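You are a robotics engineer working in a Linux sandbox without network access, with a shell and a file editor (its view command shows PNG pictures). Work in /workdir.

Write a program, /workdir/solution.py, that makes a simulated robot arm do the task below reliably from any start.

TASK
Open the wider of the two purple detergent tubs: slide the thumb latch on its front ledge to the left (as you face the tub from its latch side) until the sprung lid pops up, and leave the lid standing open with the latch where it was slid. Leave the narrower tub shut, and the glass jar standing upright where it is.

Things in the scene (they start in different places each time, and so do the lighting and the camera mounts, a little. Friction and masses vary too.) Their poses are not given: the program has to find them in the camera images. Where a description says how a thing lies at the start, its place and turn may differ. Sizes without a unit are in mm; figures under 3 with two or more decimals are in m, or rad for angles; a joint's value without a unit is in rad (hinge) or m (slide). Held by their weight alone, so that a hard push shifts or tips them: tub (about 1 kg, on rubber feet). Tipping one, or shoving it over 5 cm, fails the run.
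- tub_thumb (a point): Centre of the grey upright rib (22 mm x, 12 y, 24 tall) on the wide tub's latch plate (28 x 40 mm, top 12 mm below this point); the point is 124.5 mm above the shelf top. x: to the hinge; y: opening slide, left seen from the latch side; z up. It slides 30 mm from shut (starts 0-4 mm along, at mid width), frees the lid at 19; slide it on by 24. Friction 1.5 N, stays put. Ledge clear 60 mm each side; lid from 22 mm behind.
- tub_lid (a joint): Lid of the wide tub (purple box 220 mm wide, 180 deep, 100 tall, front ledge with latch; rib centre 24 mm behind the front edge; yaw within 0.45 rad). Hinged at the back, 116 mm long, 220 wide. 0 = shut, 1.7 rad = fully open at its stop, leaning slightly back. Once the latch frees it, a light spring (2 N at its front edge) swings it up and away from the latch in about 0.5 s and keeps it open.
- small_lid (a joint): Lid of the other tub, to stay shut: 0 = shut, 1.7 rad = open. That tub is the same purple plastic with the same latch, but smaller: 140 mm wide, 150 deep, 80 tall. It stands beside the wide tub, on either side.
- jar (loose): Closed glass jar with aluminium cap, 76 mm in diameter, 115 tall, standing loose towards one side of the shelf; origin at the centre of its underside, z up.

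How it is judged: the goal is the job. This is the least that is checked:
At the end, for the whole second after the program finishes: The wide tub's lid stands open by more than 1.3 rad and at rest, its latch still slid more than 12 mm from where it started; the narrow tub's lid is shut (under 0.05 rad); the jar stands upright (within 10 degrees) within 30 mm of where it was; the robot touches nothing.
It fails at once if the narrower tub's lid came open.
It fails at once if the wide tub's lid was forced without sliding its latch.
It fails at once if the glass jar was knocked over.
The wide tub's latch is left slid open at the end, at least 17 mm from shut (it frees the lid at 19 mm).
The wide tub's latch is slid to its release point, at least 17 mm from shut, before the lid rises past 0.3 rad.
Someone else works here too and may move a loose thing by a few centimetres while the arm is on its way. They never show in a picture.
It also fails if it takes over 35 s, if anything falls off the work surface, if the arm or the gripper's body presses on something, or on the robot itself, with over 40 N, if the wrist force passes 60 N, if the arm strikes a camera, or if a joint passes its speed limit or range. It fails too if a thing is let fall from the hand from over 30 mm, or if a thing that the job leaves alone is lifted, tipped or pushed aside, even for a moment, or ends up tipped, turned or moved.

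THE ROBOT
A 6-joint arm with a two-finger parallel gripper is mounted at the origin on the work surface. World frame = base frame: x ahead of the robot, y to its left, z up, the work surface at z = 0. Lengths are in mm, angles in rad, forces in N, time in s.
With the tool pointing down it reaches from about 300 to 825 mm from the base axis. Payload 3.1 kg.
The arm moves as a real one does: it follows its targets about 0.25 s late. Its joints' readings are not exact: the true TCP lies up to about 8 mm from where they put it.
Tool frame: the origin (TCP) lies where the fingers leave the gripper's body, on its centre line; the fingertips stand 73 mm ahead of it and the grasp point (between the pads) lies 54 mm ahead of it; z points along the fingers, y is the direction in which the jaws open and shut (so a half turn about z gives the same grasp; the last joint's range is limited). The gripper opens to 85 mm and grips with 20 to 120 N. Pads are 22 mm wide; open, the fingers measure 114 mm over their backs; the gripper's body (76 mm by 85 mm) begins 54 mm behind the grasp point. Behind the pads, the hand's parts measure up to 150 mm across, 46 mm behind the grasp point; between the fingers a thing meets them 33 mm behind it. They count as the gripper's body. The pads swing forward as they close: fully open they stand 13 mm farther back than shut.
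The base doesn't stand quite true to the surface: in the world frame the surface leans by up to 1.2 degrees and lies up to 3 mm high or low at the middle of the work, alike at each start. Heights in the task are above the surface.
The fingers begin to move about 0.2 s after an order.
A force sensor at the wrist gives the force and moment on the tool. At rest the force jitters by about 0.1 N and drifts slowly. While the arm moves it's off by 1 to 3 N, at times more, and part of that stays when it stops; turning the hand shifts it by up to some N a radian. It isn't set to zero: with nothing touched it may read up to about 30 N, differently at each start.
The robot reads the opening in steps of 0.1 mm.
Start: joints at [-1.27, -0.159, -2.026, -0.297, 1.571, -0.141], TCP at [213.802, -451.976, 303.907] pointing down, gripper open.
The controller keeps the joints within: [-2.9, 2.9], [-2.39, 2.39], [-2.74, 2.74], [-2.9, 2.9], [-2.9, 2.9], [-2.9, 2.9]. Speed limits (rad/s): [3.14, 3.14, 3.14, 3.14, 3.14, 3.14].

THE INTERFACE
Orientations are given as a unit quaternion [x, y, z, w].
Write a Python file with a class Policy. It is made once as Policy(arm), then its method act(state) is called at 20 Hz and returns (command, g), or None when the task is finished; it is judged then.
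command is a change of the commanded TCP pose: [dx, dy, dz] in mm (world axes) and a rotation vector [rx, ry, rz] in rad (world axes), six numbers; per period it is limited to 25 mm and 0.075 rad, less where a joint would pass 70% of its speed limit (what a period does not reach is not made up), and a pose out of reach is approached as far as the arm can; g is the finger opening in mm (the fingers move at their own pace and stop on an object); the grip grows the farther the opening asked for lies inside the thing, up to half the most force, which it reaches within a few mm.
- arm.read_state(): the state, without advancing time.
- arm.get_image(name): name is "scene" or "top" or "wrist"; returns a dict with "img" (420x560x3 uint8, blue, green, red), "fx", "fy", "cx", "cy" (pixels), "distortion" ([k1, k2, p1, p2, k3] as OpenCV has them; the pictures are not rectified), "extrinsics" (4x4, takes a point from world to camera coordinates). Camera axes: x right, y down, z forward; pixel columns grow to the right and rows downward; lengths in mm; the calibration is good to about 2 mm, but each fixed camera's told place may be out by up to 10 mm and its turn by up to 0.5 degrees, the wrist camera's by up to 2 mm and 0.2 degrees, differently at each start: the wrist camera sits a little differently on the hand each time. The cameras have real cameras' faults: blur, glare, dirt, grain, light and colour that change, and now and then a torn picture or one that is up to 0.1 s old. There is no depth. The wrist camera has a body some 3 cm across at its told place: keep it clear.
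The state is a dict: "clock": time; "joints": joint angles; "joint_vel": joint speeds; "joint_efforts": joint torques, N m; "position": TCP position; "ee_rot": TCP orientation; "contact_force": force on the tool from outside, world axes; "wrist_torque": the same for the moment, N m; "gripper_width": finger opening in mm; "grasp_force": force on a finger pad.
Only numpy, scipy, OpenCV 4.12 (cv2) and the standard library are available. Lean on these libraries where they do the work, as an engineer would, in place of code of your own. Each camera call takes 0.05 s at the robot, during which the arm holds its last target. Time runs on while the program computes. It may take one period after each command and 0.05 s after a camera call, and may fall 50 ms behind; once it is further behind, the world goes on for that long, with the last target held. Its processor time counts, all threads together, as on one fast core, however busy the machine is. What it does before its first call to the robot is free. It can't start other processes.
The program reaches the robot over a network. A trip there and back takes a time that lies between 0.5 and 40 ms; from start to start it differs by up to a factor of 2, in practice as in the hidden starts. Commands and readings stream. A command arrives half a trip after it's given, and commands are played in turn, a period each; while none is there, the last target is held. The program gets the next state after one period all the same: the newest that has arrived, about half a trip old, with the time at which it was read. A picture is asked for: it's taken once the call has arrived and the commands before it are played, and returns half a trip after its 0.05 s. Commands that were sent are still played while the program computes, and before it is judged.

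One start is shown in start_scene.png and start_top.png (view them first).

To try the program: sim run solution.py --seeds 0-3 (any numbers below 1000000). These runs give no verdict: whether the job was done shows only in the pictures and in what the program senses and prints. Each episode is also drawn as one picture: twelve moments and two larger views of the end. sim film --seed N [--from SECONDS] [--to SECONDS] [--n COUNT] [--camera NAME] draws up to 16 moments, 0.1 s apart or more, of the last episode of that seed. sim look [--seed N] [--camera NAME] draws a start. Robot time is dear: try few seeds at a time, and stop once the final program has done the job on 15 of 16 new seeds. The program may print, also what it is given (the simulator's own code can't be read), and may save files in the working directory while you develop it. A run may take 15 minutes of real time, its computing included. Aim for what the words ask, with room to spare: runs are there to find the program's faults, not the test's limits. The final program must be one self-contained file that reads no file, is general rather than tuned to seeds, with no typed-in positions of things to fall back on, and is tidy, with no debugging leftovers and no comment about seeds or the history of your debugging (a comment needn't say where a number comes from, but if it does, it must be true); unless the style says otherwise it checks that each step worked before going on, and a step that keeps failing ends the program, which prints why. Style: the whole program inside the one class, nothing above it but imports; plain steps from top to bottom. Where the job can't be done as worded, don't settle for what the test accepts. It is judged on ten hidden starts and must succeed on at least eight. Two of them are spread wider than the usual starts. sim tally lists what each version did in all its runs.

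View /workdir/start_scene.png

View /workdir/start_top.png

```bash
cd /workdir; ls -la; sim --help; nproc; python3 -c "import sys,scipy;print(sys.version,scipy.__version__)"
```

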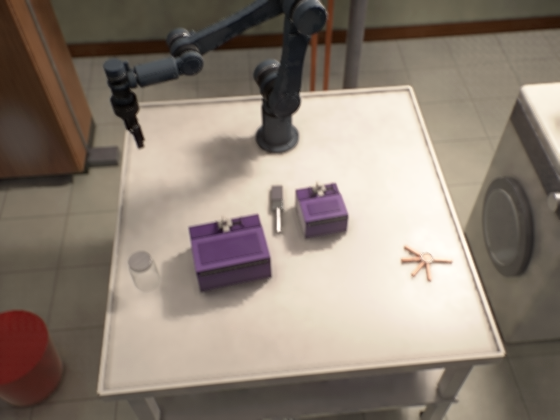

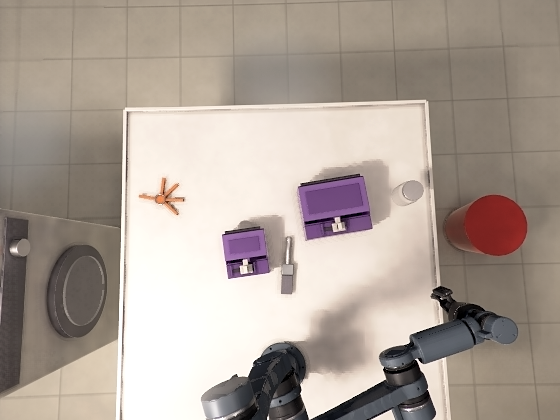

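```text
total 464
drwxr-xr-x  3 agent agent   4096 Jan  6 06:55 .
drwxr-xr-x 23 root  root    4096 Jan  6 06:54 ..
drwxr-xr-x  2 agent agent   4096 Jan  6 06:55 pics
-rw-r--r--  1 agent agent 232087 Jan  1  1970 start_scene.png
-rw-r--r--  1 agent agent 227274 Jan  1  1970 start_top.png
usage: sim [-h] {run,look,film,tally} ...

positional arguments:
  {run,look,film,tally}

options:
  -h, --help            show this help message and exit
4
3.13.15 (main, Aug  5 2026, 12:25:43) [GCC 15.3.0] 1.16.1
```

```bash
cd /workdir; for c in run look film tally; do sim $c --help; done; for s in 1 2 3 4 5 6; do sim look --seed $s --camera top; done; sim look --seed 1 --camera wrist; ls pics
```

```text
usage: sim run [-h] [--seeds SEEDS] [--film] program

positional arguments:
  program

options:
  -h, --help     show this help message and exit
  --seeds SEEDS
  --film
usage: sim look [-h] [--seed SEED] [--camera CAMERA]

options:
  -h, --help       show this help message and exit
  --seed SEED
  --camera CAMERA
usage: sim film [-h] [--seed SEED] [--from START] [--to STOP] [--n N]
                [--camera CAMERA]

options:
  -h, --help       show this help message and exit
  --seed SEED
  --from START
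  --to STOP
  --n N
  --camera CAMERA
usage: sim tally [-h] [program]

positional arguments:
  program

options:
  -h, --help  show this help message and exit
picture: /workdir/pics/look_1.png
picture: /workdir/pics/look_2.png
picture: /workdir/pics/look_3.png
picture: /workdir/pics/look_4.png
picture: /workdir/pics/look_5.png
picture: /workdir/pics/look_6.png
picture: /workdir/pics/look_7.png
look_1.png
look_2.png
look_3.png
look_4.png
look_5.png
look_6.png
look_7.png
```

```bash
cd /workdir; python3 -c "
import cv2,numpy as np
I=[cv2.imread(f'pics/look_{i}.png') for i in range(1,7)]
print(I[0].shape)
cv2.imwrite('m.png',np.vstack([np.hstack(I[:3]),np.hstack(I[3:])]))"
```

View /workdir/m.png

View /workdir/pics/look_7.png

```text
(420, 560, 3)
```

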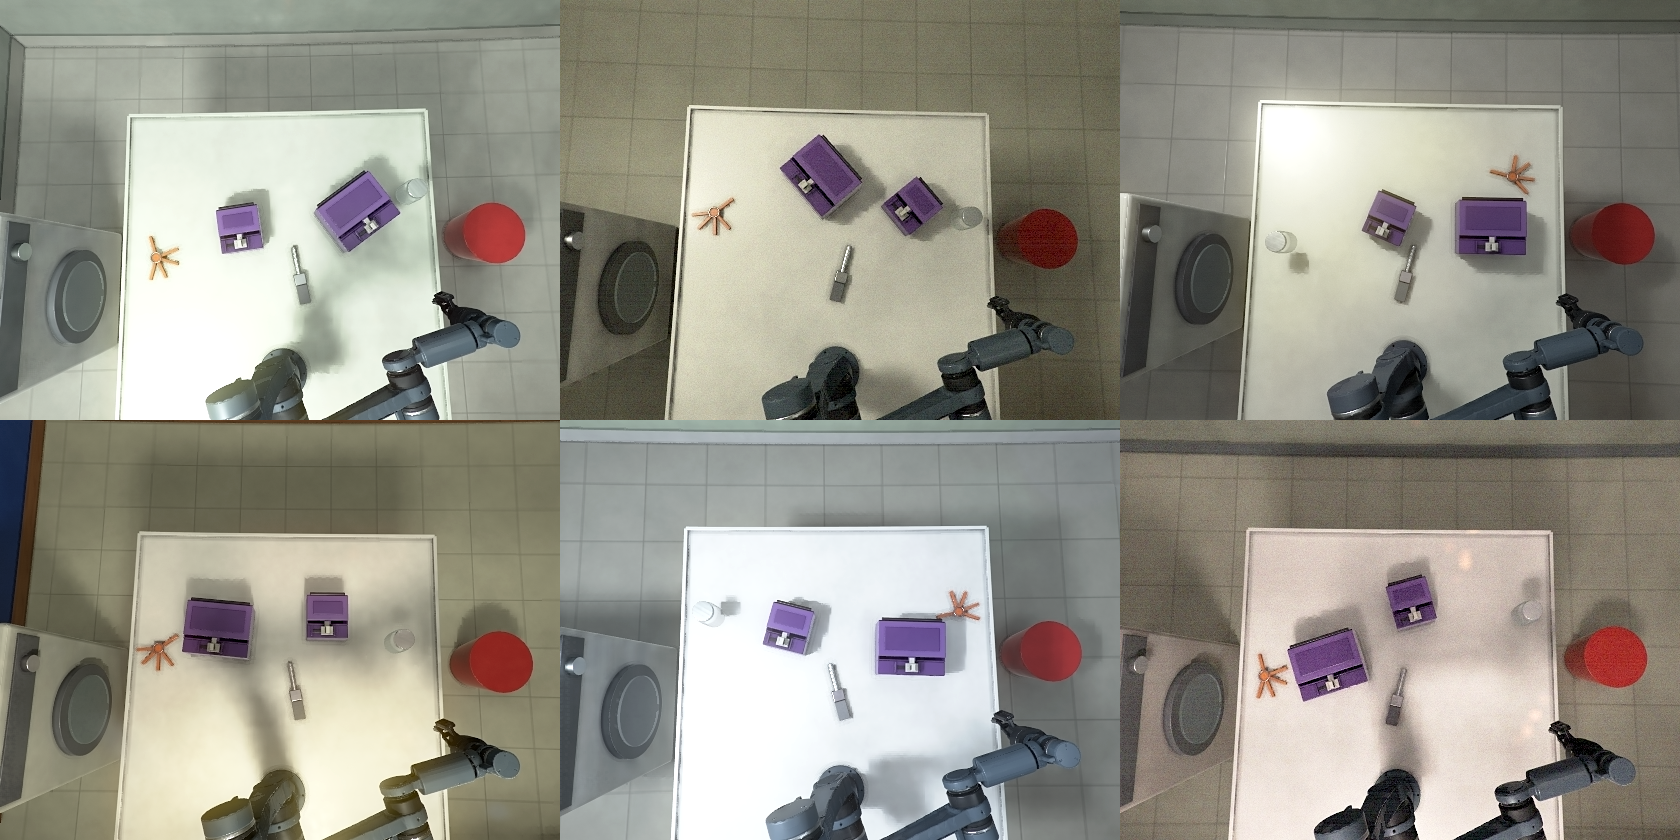

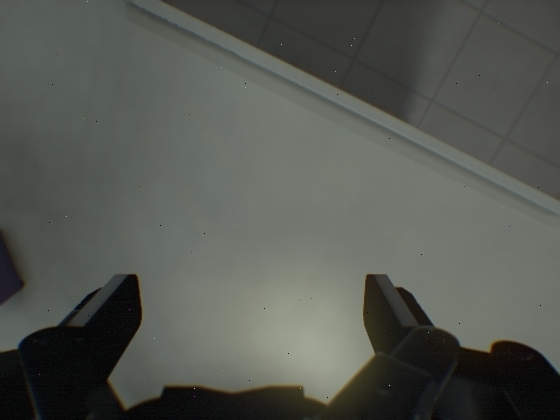

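```bash
cd /workdir; mkdir -p d; cat > p0.py <<'E'
import numpy as np, pickle
class Policy:
    def __init__(s, arm): s.arm=arm
    def act(s, st):
        np.set_printoptions(precision=3,suppress=True)
        print(st)
        D={n:s.arm.get_image(n) for n in ('top','scene','wrist')}
        for n,d in D.items():
            print(n,{k:v for k,v in d.items() if k!='img'}); print(np.linalg.inv(d['extrinsics']))
        pickle.dump((st,D),open('/workdir/d/p0.pkl','wb'))
        return None
E
sim run p0.py --seeds 1; ls d
```

```text
seed 1: ran (1.52 s)
  peaks (forces smoothed over 0.04 s; joint_speed as a share of its limit): {'wrist_N': 0.01, 'joint_speed': 0.0}
  printed:
    {'clock': 0.0, 'joints': array([-1.266, -0.159, -2.026, -0.289,  1.574, -0.141]), 'joint_vel': array([-0.   , -0.001,  0.001, -0.   ,  0.001,  0.   ]), 'joint_efforts': array([ -0.212, -23.759,  27.605,  -4.619,  -0.005,   0.012]), 'position': array([ 215.755, -449.689,  302.13 ]), 'ee_rot': array([ 0.846, -0.533, -0.002, -0.004]), 'contact_force': array([ 0.689, -4.396, -1.993]), 'wrist_torque': array([0.02 , 0.008, 0.004]), 'grasp_force': 0.0, 'gripper_width': 85.36200000000001}
    top {'fx': 349.21250000000003, 'fy': 349.21250000000003, 'cx': 282.47499999999997, 'cy': 219.125, 'distortion': array([0.028, 0.   , 0.   , 0.   , 0.   ]), 'extrinsics': array([[  -0.02 ,   -1.   ,   -0.007,   11.68 ],
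           [  -0.99 ,    0.021,   -0.136,  513.182],
           [   0.137,    0.004,   -0.991, 1193.412],
           [   0.   ,    0.   ,    0.   ,    1.   ]])}
    [[  -0.02    -0.99     0.137  345.536]
     [  -1.       0.021    0.004   -4.447]
     [  -0.007   -0.136   -0.991 1252.322]
     [   0.       0.       0.       1.   ]]
    scene {'fx': 579.4250000000001, 'fy': 579.4250000000001, 'cx': 294.9875, 'cy': 224.90000000000003, 'distortion': array([0.049, 0.   , 0.   , 0.   , 0.   ]), 'extrinsics': array([[   0.101,    0.995,    0.011,  -56.888],
           [   0.803,   -0.075,   -0.591, -351.971],
           [  -0.587,    0.068,   -0.807, 2152.299],
           [   0.   ,    0.   ,    0.   ,    1.   ]])}
    [[   0.101    0.803   -0.587 1551.563]
     [   0.995   -0.075    0.068 -116.456]
     [   0.011   -0.591   -0.807 1529.248]
     [   0.       0.       0.       1.   ]]
    wrist {'fx': 378.91875, 'fy': 378.41125, 'cx': 277.53125, 'cy': 210.34875, 'distortion': array([-0.052,  0.059,  0.   ,  0.001, -0.019]), 'extrinsics': array([[ -0.902,  -0.432,  -0.004,  -7.956],
           [ -0.415,   0.865,   0.283, 440.338],
           [ -0.119,   0.257,  -0.959, 517.934],
           [  0.   ,   0.   ,   0.   ,   1.   ]])}
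    [[  -0.902   -0.415   -0.119  237.046]
     [  -0.432    0.865    0.257 -517.128]
     [  -0.004    0.283   -0.959  372.296]
     [   0.       0.       0.       1.   ]]
1 run
p0.pkl
```

```bash
cd /workdir; cat > p1.py <<'E'
import numpy as np, pickle, cv2, time
from scipy.spatial.transform import Rotation as R
class Policy:
    def __init__(s, arm): s.arm=arm; s.gen=s.run(); s.g=44; s.log=[]
    def act(s, st):
        s.st=st
        return next(s.gen,None)
    def snap(s,n):
        d=s.arm.get_image(n); s.log.append((n,d,s.arm.read_state())); return d
    def back(s,d,px,z):
        K=np.array([[d['fx'],0,d['cx']],[0,d['fy'],d['cy']],[0,0,1]])
        n=cv2.undistortPoints(np.float64(px).reshape(-1,1,2),K,d['distortion']).reshape(-1,2)
        T=np.linalg.inv(d['extrinsics']); r=np.c_[n,np.ones(len(n))]@T[:3,:3].T
        return T[:3,3]+r*((z-T[2,3])/r[:,2])[:,None]
    def move(s,p,yaw,v=300,settle=12):
        Rt=R.from_euler('z',yaw)*R.from_euler('x',np.pi)
        dp=p-s.p; dr=(Rt*s.R.inv()).as_rotvec()
        n=int(max(np.linalg.norm(dp)/v*20*1.5,np.linalg.norm(dr)/0.04*1.5,6))
        u=np.linspace(0,1,n+1); u=np.diff(u*u*(3-2*u))
        for k in u: yield np.r_[dp*k,dr*k],s.g
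        s.p=p; s.R=Rt
        for i in range(settle): yield np.zeros(6),s.g
        print(s.st['clock'],s.st['position']-p,s.st['joints'],s.st['contact_force'])
    def run(s):
        np.set_printoptions(precision=2,suppress=True)
        s.p=s.st['position'].copy(); s.R=R.from_quat(s.st['ee_rot'])
        d=s.snap('top'); s.snap('scene')
        h=cv2.cvtColor(cv2.GaussianBlur(d['img'],(3,3),0),cv2.COLOR_BGR2HSV)
        m=cv2.inRange(h,(122,60,25),(160,255,255))
        m=cv2.morphologyEx(m,cv2.MORPH_CLOSE,np.ones((5,5)))
        c=max(cv2.findContours(m,cv2.RETR_EXTERNAL,cv2.CHAIN_APPROX_NONE)[0],key=cv2.contourArea)
        P=s.back(d,c,100)[:,:2]
        (x,y),(w,hh),a=cv2.minAreaRect(np.float32(P)); a=np.radians(a)
        if w>hh: a+=np.pi/2
        b=np.arctan2(y,x); a=b+(a-b+np.pi/2)%np.pi-np.pi/2
        print(x,y,w,hh,a,b)
        ex=np.array([np.cos(a),np.sin(a),0]); rib=np.array([x,y,0])-66*ex
        for dx,z in((20,330),(0,270),(0,230)):
            yield from s.move(rib+ex*dx+[0,0,z],a)
            s.snap('wrist'); s.snap('wrist')
        s.snap('top'); s.snap('scene')
        pickle.dump(s.log,open('/workdir/d/p1_%d_%d.pkl'%(x,y),'wb'))
E
sim run p1.py --seeds 1-4; ls d
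```

```text
seed 1: ran (7.72 s)
  peaks (forces smoothed over 0.04 s; joint_speed as a share of its limit): {'wrist_N': 1.88, 'joint_speed': 0.16}
  printed:
    531.2120361328125 -250.34149169921875 177.69381713867188 217.47132873535156 0.610627151596562 -0.44039627472692083
    3.9917 [-2.06 -2.39  1.79] [-0.64  0.02 -1.79 -0.24  1.58 -1.25] [ 0.55 -3.2  -2.05]
    5.05 [-1.16 -1.87  3.21] [-0.68  0.05 -1.93 -0.41  1.58 -1.28] [ 0.46 -3.29 -1.94]
    6.1083 [-1.8  -2.22  2.42] [-0.68  0.11 -1.99 -0.53  1.58 -1.28] [ 0.69 -3.   -1.86]
seed 2: ran (7.88 s)
  peaks (forces smoothed over 0.04 s; joint_speed as a share of its limit): {'wrist_N': 1.8, 'joint_speed': 0.21}; upsets: ['tub was moved 19 mm at 5.7 s']
  printed:
    671.0340576171875 61.507110595703125 218.43618774414062 181.55258178710938 -0.8329164806745414 0.09140478119483629
    4.1833 [-2.12 -2.52  1.72] [ 0.04  0.25 -1.52 -0.2   1.56  0.87] [-0.39 -1.71 -6.47]
    5.2333 [-1.36 -3.04  3.22] [ 0.06  0.27 -1.67 -0.37  1.56  0.9 ] [-0.07 -1.61 -6.79]
    6.2833 [-1.89 -2.25  2.44] [ 0.06  0.32 -1.73 -0.48  1.56  0.9 ] [-0.11 -1.78 -6.64]
seed 3: ran (6.66 s)
  peaks (forces smoothed over 0.04 s; joint_speed as a share of its limit): {'wrist_N': 1.91, 'joint_speed': 0.16}; upsets: ['tub was moved 25 mm at 1.6 s']
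  printed:
    475.0687561035156 -292.3736572265625 179.91973876953125 222.05441284179688 0.02136389698996699 -0.5516910951931491
    2.8583 [-2.26 -2.56  1.73] [-0.74 -0.12 -1.92 -0.23  1.57 -0.76] [ 1.95 -0.21  0.02]
    3.925 [-1.18 -2.18  3.25] [-0.77 -0.11 -2.08 -0.41  1.57 -0.79] [2.21 0.29 0.44]
    5.0 [-1.85 -2.29  2.43] [-0.77 -0.05 -2.16 -0.54  1.57 -0.79] [ 1.78 -0.04 -0.1 ]
seed 4: ran (8.2 s)
  peaks (forces smoothed over 0.04 s; joint_speed as a share of its limit): {'wrist_N': 2.36, 'joint_speed': 0.25}
  printed:
    551.50341796875 227.5045623779297 214.58506774902344 178.5601348876953 -0.0816466600674306 0.39125014870904673
    4.45 [-2.06 -2.52  1.71] [ 0.3  -0.02 -1.82 -0.24  1.56  0.39] [-4.94 -0.82 -1.66]
    5.5167 [-1.11 -2.41  3.39] [ 0.31 -0.01 -1.99 -0.41  1.56  0.4 ] [-4.69 -0.48 -1.96]
    6.575 [-1.89 -2.22  2.41] [ 0.32  0.05 -2.06 -0.54  1.56  0.4 ] [-4.86 -0.49 -1.68]
seed 1 drawn, picture: /workdir/pics/film_5_1.png
seed 2 drawn, picture: /workdir/pics/film_5_2.png
seed 3 drawn, picture: /workdir/pics/film_5_3.png
seed 4 drawn, picture: /workdir/pics/film_5_4.png
4 run
p0.pkl
p1_475_-292.pkl
p1_531_-250.pkl
p1_551_227.pkl
p1_671_61.pkl
```

```bash
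cd /workdir; python3 -c "
import cv2,numpy as np,pickle,glob
rows=[]
for f in sorted(glob.glob('d/p1_*')):
    L=pickle.load(open(f,'rb'))
    rows.append(np.hstack([L[i][1]['img'] for i in (2,4,6)]))
cv2.imwrite('m.png',np.vstack(rows))"
```

View /workdir/m.png

View /workdir/pics/film_5_2.png

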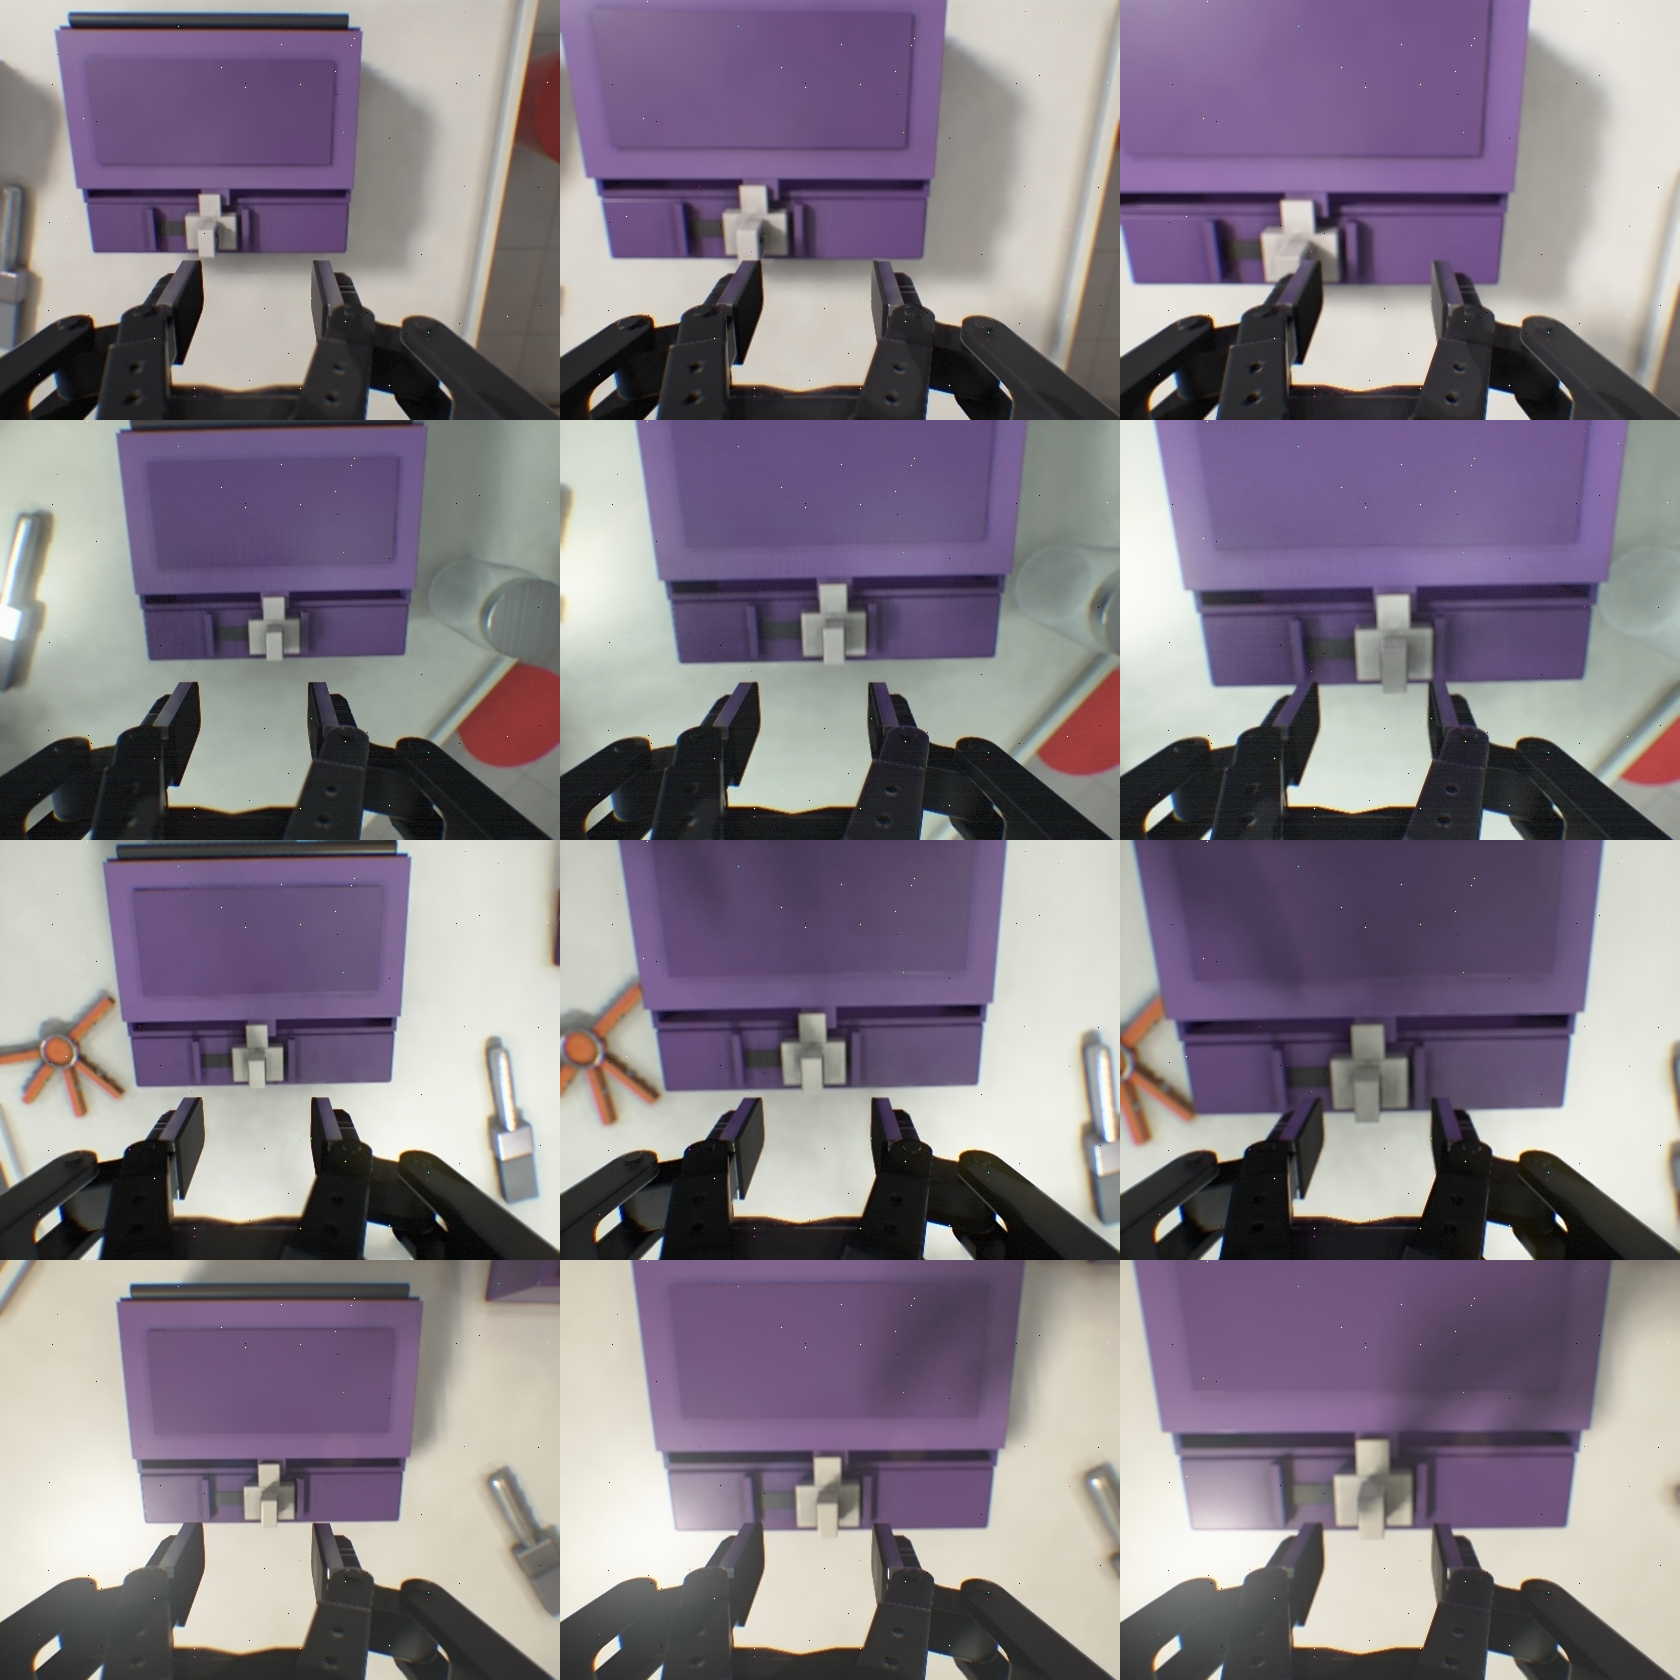

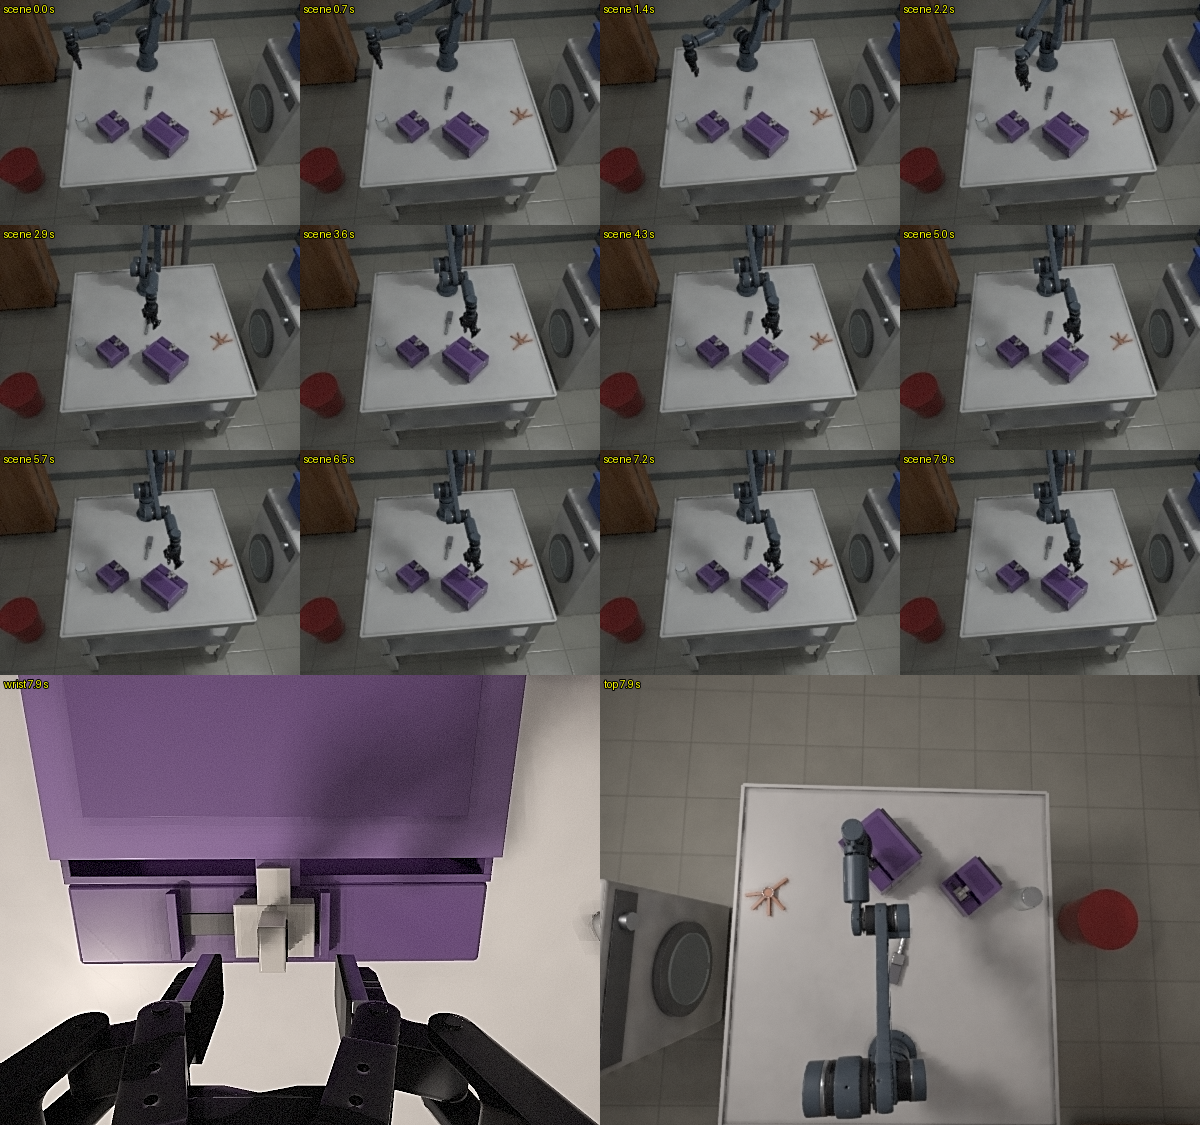

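```bash
cd /workdir; cat > ortho.py <<'E'
import cv2,numpy as np,pickle,glob
from scipy.spatial.transform import Rotation as R
def proj(d,P):
    K=np.array([[d['fx'],0,d['cx']],[0,d['fy'],d['cy']],[0,0,1]]);E=d['extrinsics']
    return cv2.projectPoints(P.reshape(-1,3),cv2.Rodrigues(E[:3,:3])[0],E[:3,3],K,d['distortion'])[0].reshape(P.shape[:-1]+(2,))
if __name__=='__main__':
  rows=[]
  for f in sorted(glob.glob('d/p1_*')):
    L=pickle.load(open(f,'rb')); st=L[6][2]; M=R.from_quat(st['ee_rot']).as_matrix(); ex=M[:,0]*[1,1,0]; ey=-M[:,1]*[1,1,0]
    o=st['position']*[1,1,0]+[0,0,100]
    X,Y=np.meshgrid(np.arange(60,-60,-.5),np.arange(140,-140,-.5),indexing='ij')
    P=o+X[...,None]*ex+Y[...,None]*ey
    rows.append(np.hstack([cv2.remap(L[i][1]['img'],proj(L[i][1],P).astype('f4'),None,cv2.INTER_CUBIC) for i in (2,4,6)]))
    for i in (2,4,6):
        T=np.linalg.inv(L[i][1]['extrinsics']); s=L[i][2]; print(np.round(R.from_quat(s['ee_rot']).inv().apply(T[:3,3]-s['position']),2), np.round((R.from_quat(s['ee_rot']).inv()*R.from_matrix(T[:3,:3])).as_rotvec(),4))
  cv2.imwrite('m.png',np.vstack(rows))
  cv2.imwrite('m2.png',cv2.resize(L[6][1]['img'][140:300,130:370],None,fx=5,fy=5,interpolation=cv2.INTER_CUBIC))
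E
python3 ortho.py; sim film --seed 2 --from 5.2 --to 6.4 --n 6 --camera top
```

View /workdir/m.png

```text
[ 69.32   9.75 -70.56] [-0.2201 -0.219   1.5599]
[ 69.68   9.53 -70.95] [-0.2197 -0.2188  1.5591]
[ 69.49   9.61 -70.86] [-0.2193 -0.219   1.5594]
[ 69.44   9.61 -70.61] [-0.2193 -0.219   1.5595]
[ 69.71   9.59 -70.96] [-0.2194 -0.2188  1.5592]
[ 69.49   9.61 -70.77] [-0.2193 -0.219   1.5594]
[ 69.45   9.67 -70.59] [-0.2194 -0.219   1.5595]
[ 69.87   9.71 -71.42] [-0.2187 -0.2188  1.5597]
[ 69.5    9.59 -71.03] [-0.2193 -0.219   1.5594]
[ 69.49   9.8  -70.57] [-0.2194 -0.219   1.5595]
[ 69.72   9.67 -70.92] [-0.2192 -0.219   1.5597]
[ 69.48   9.6  -70.75] [-0.2193 -0.219   1.5594]
picture: /workdir/pics/part_0_2.png
```

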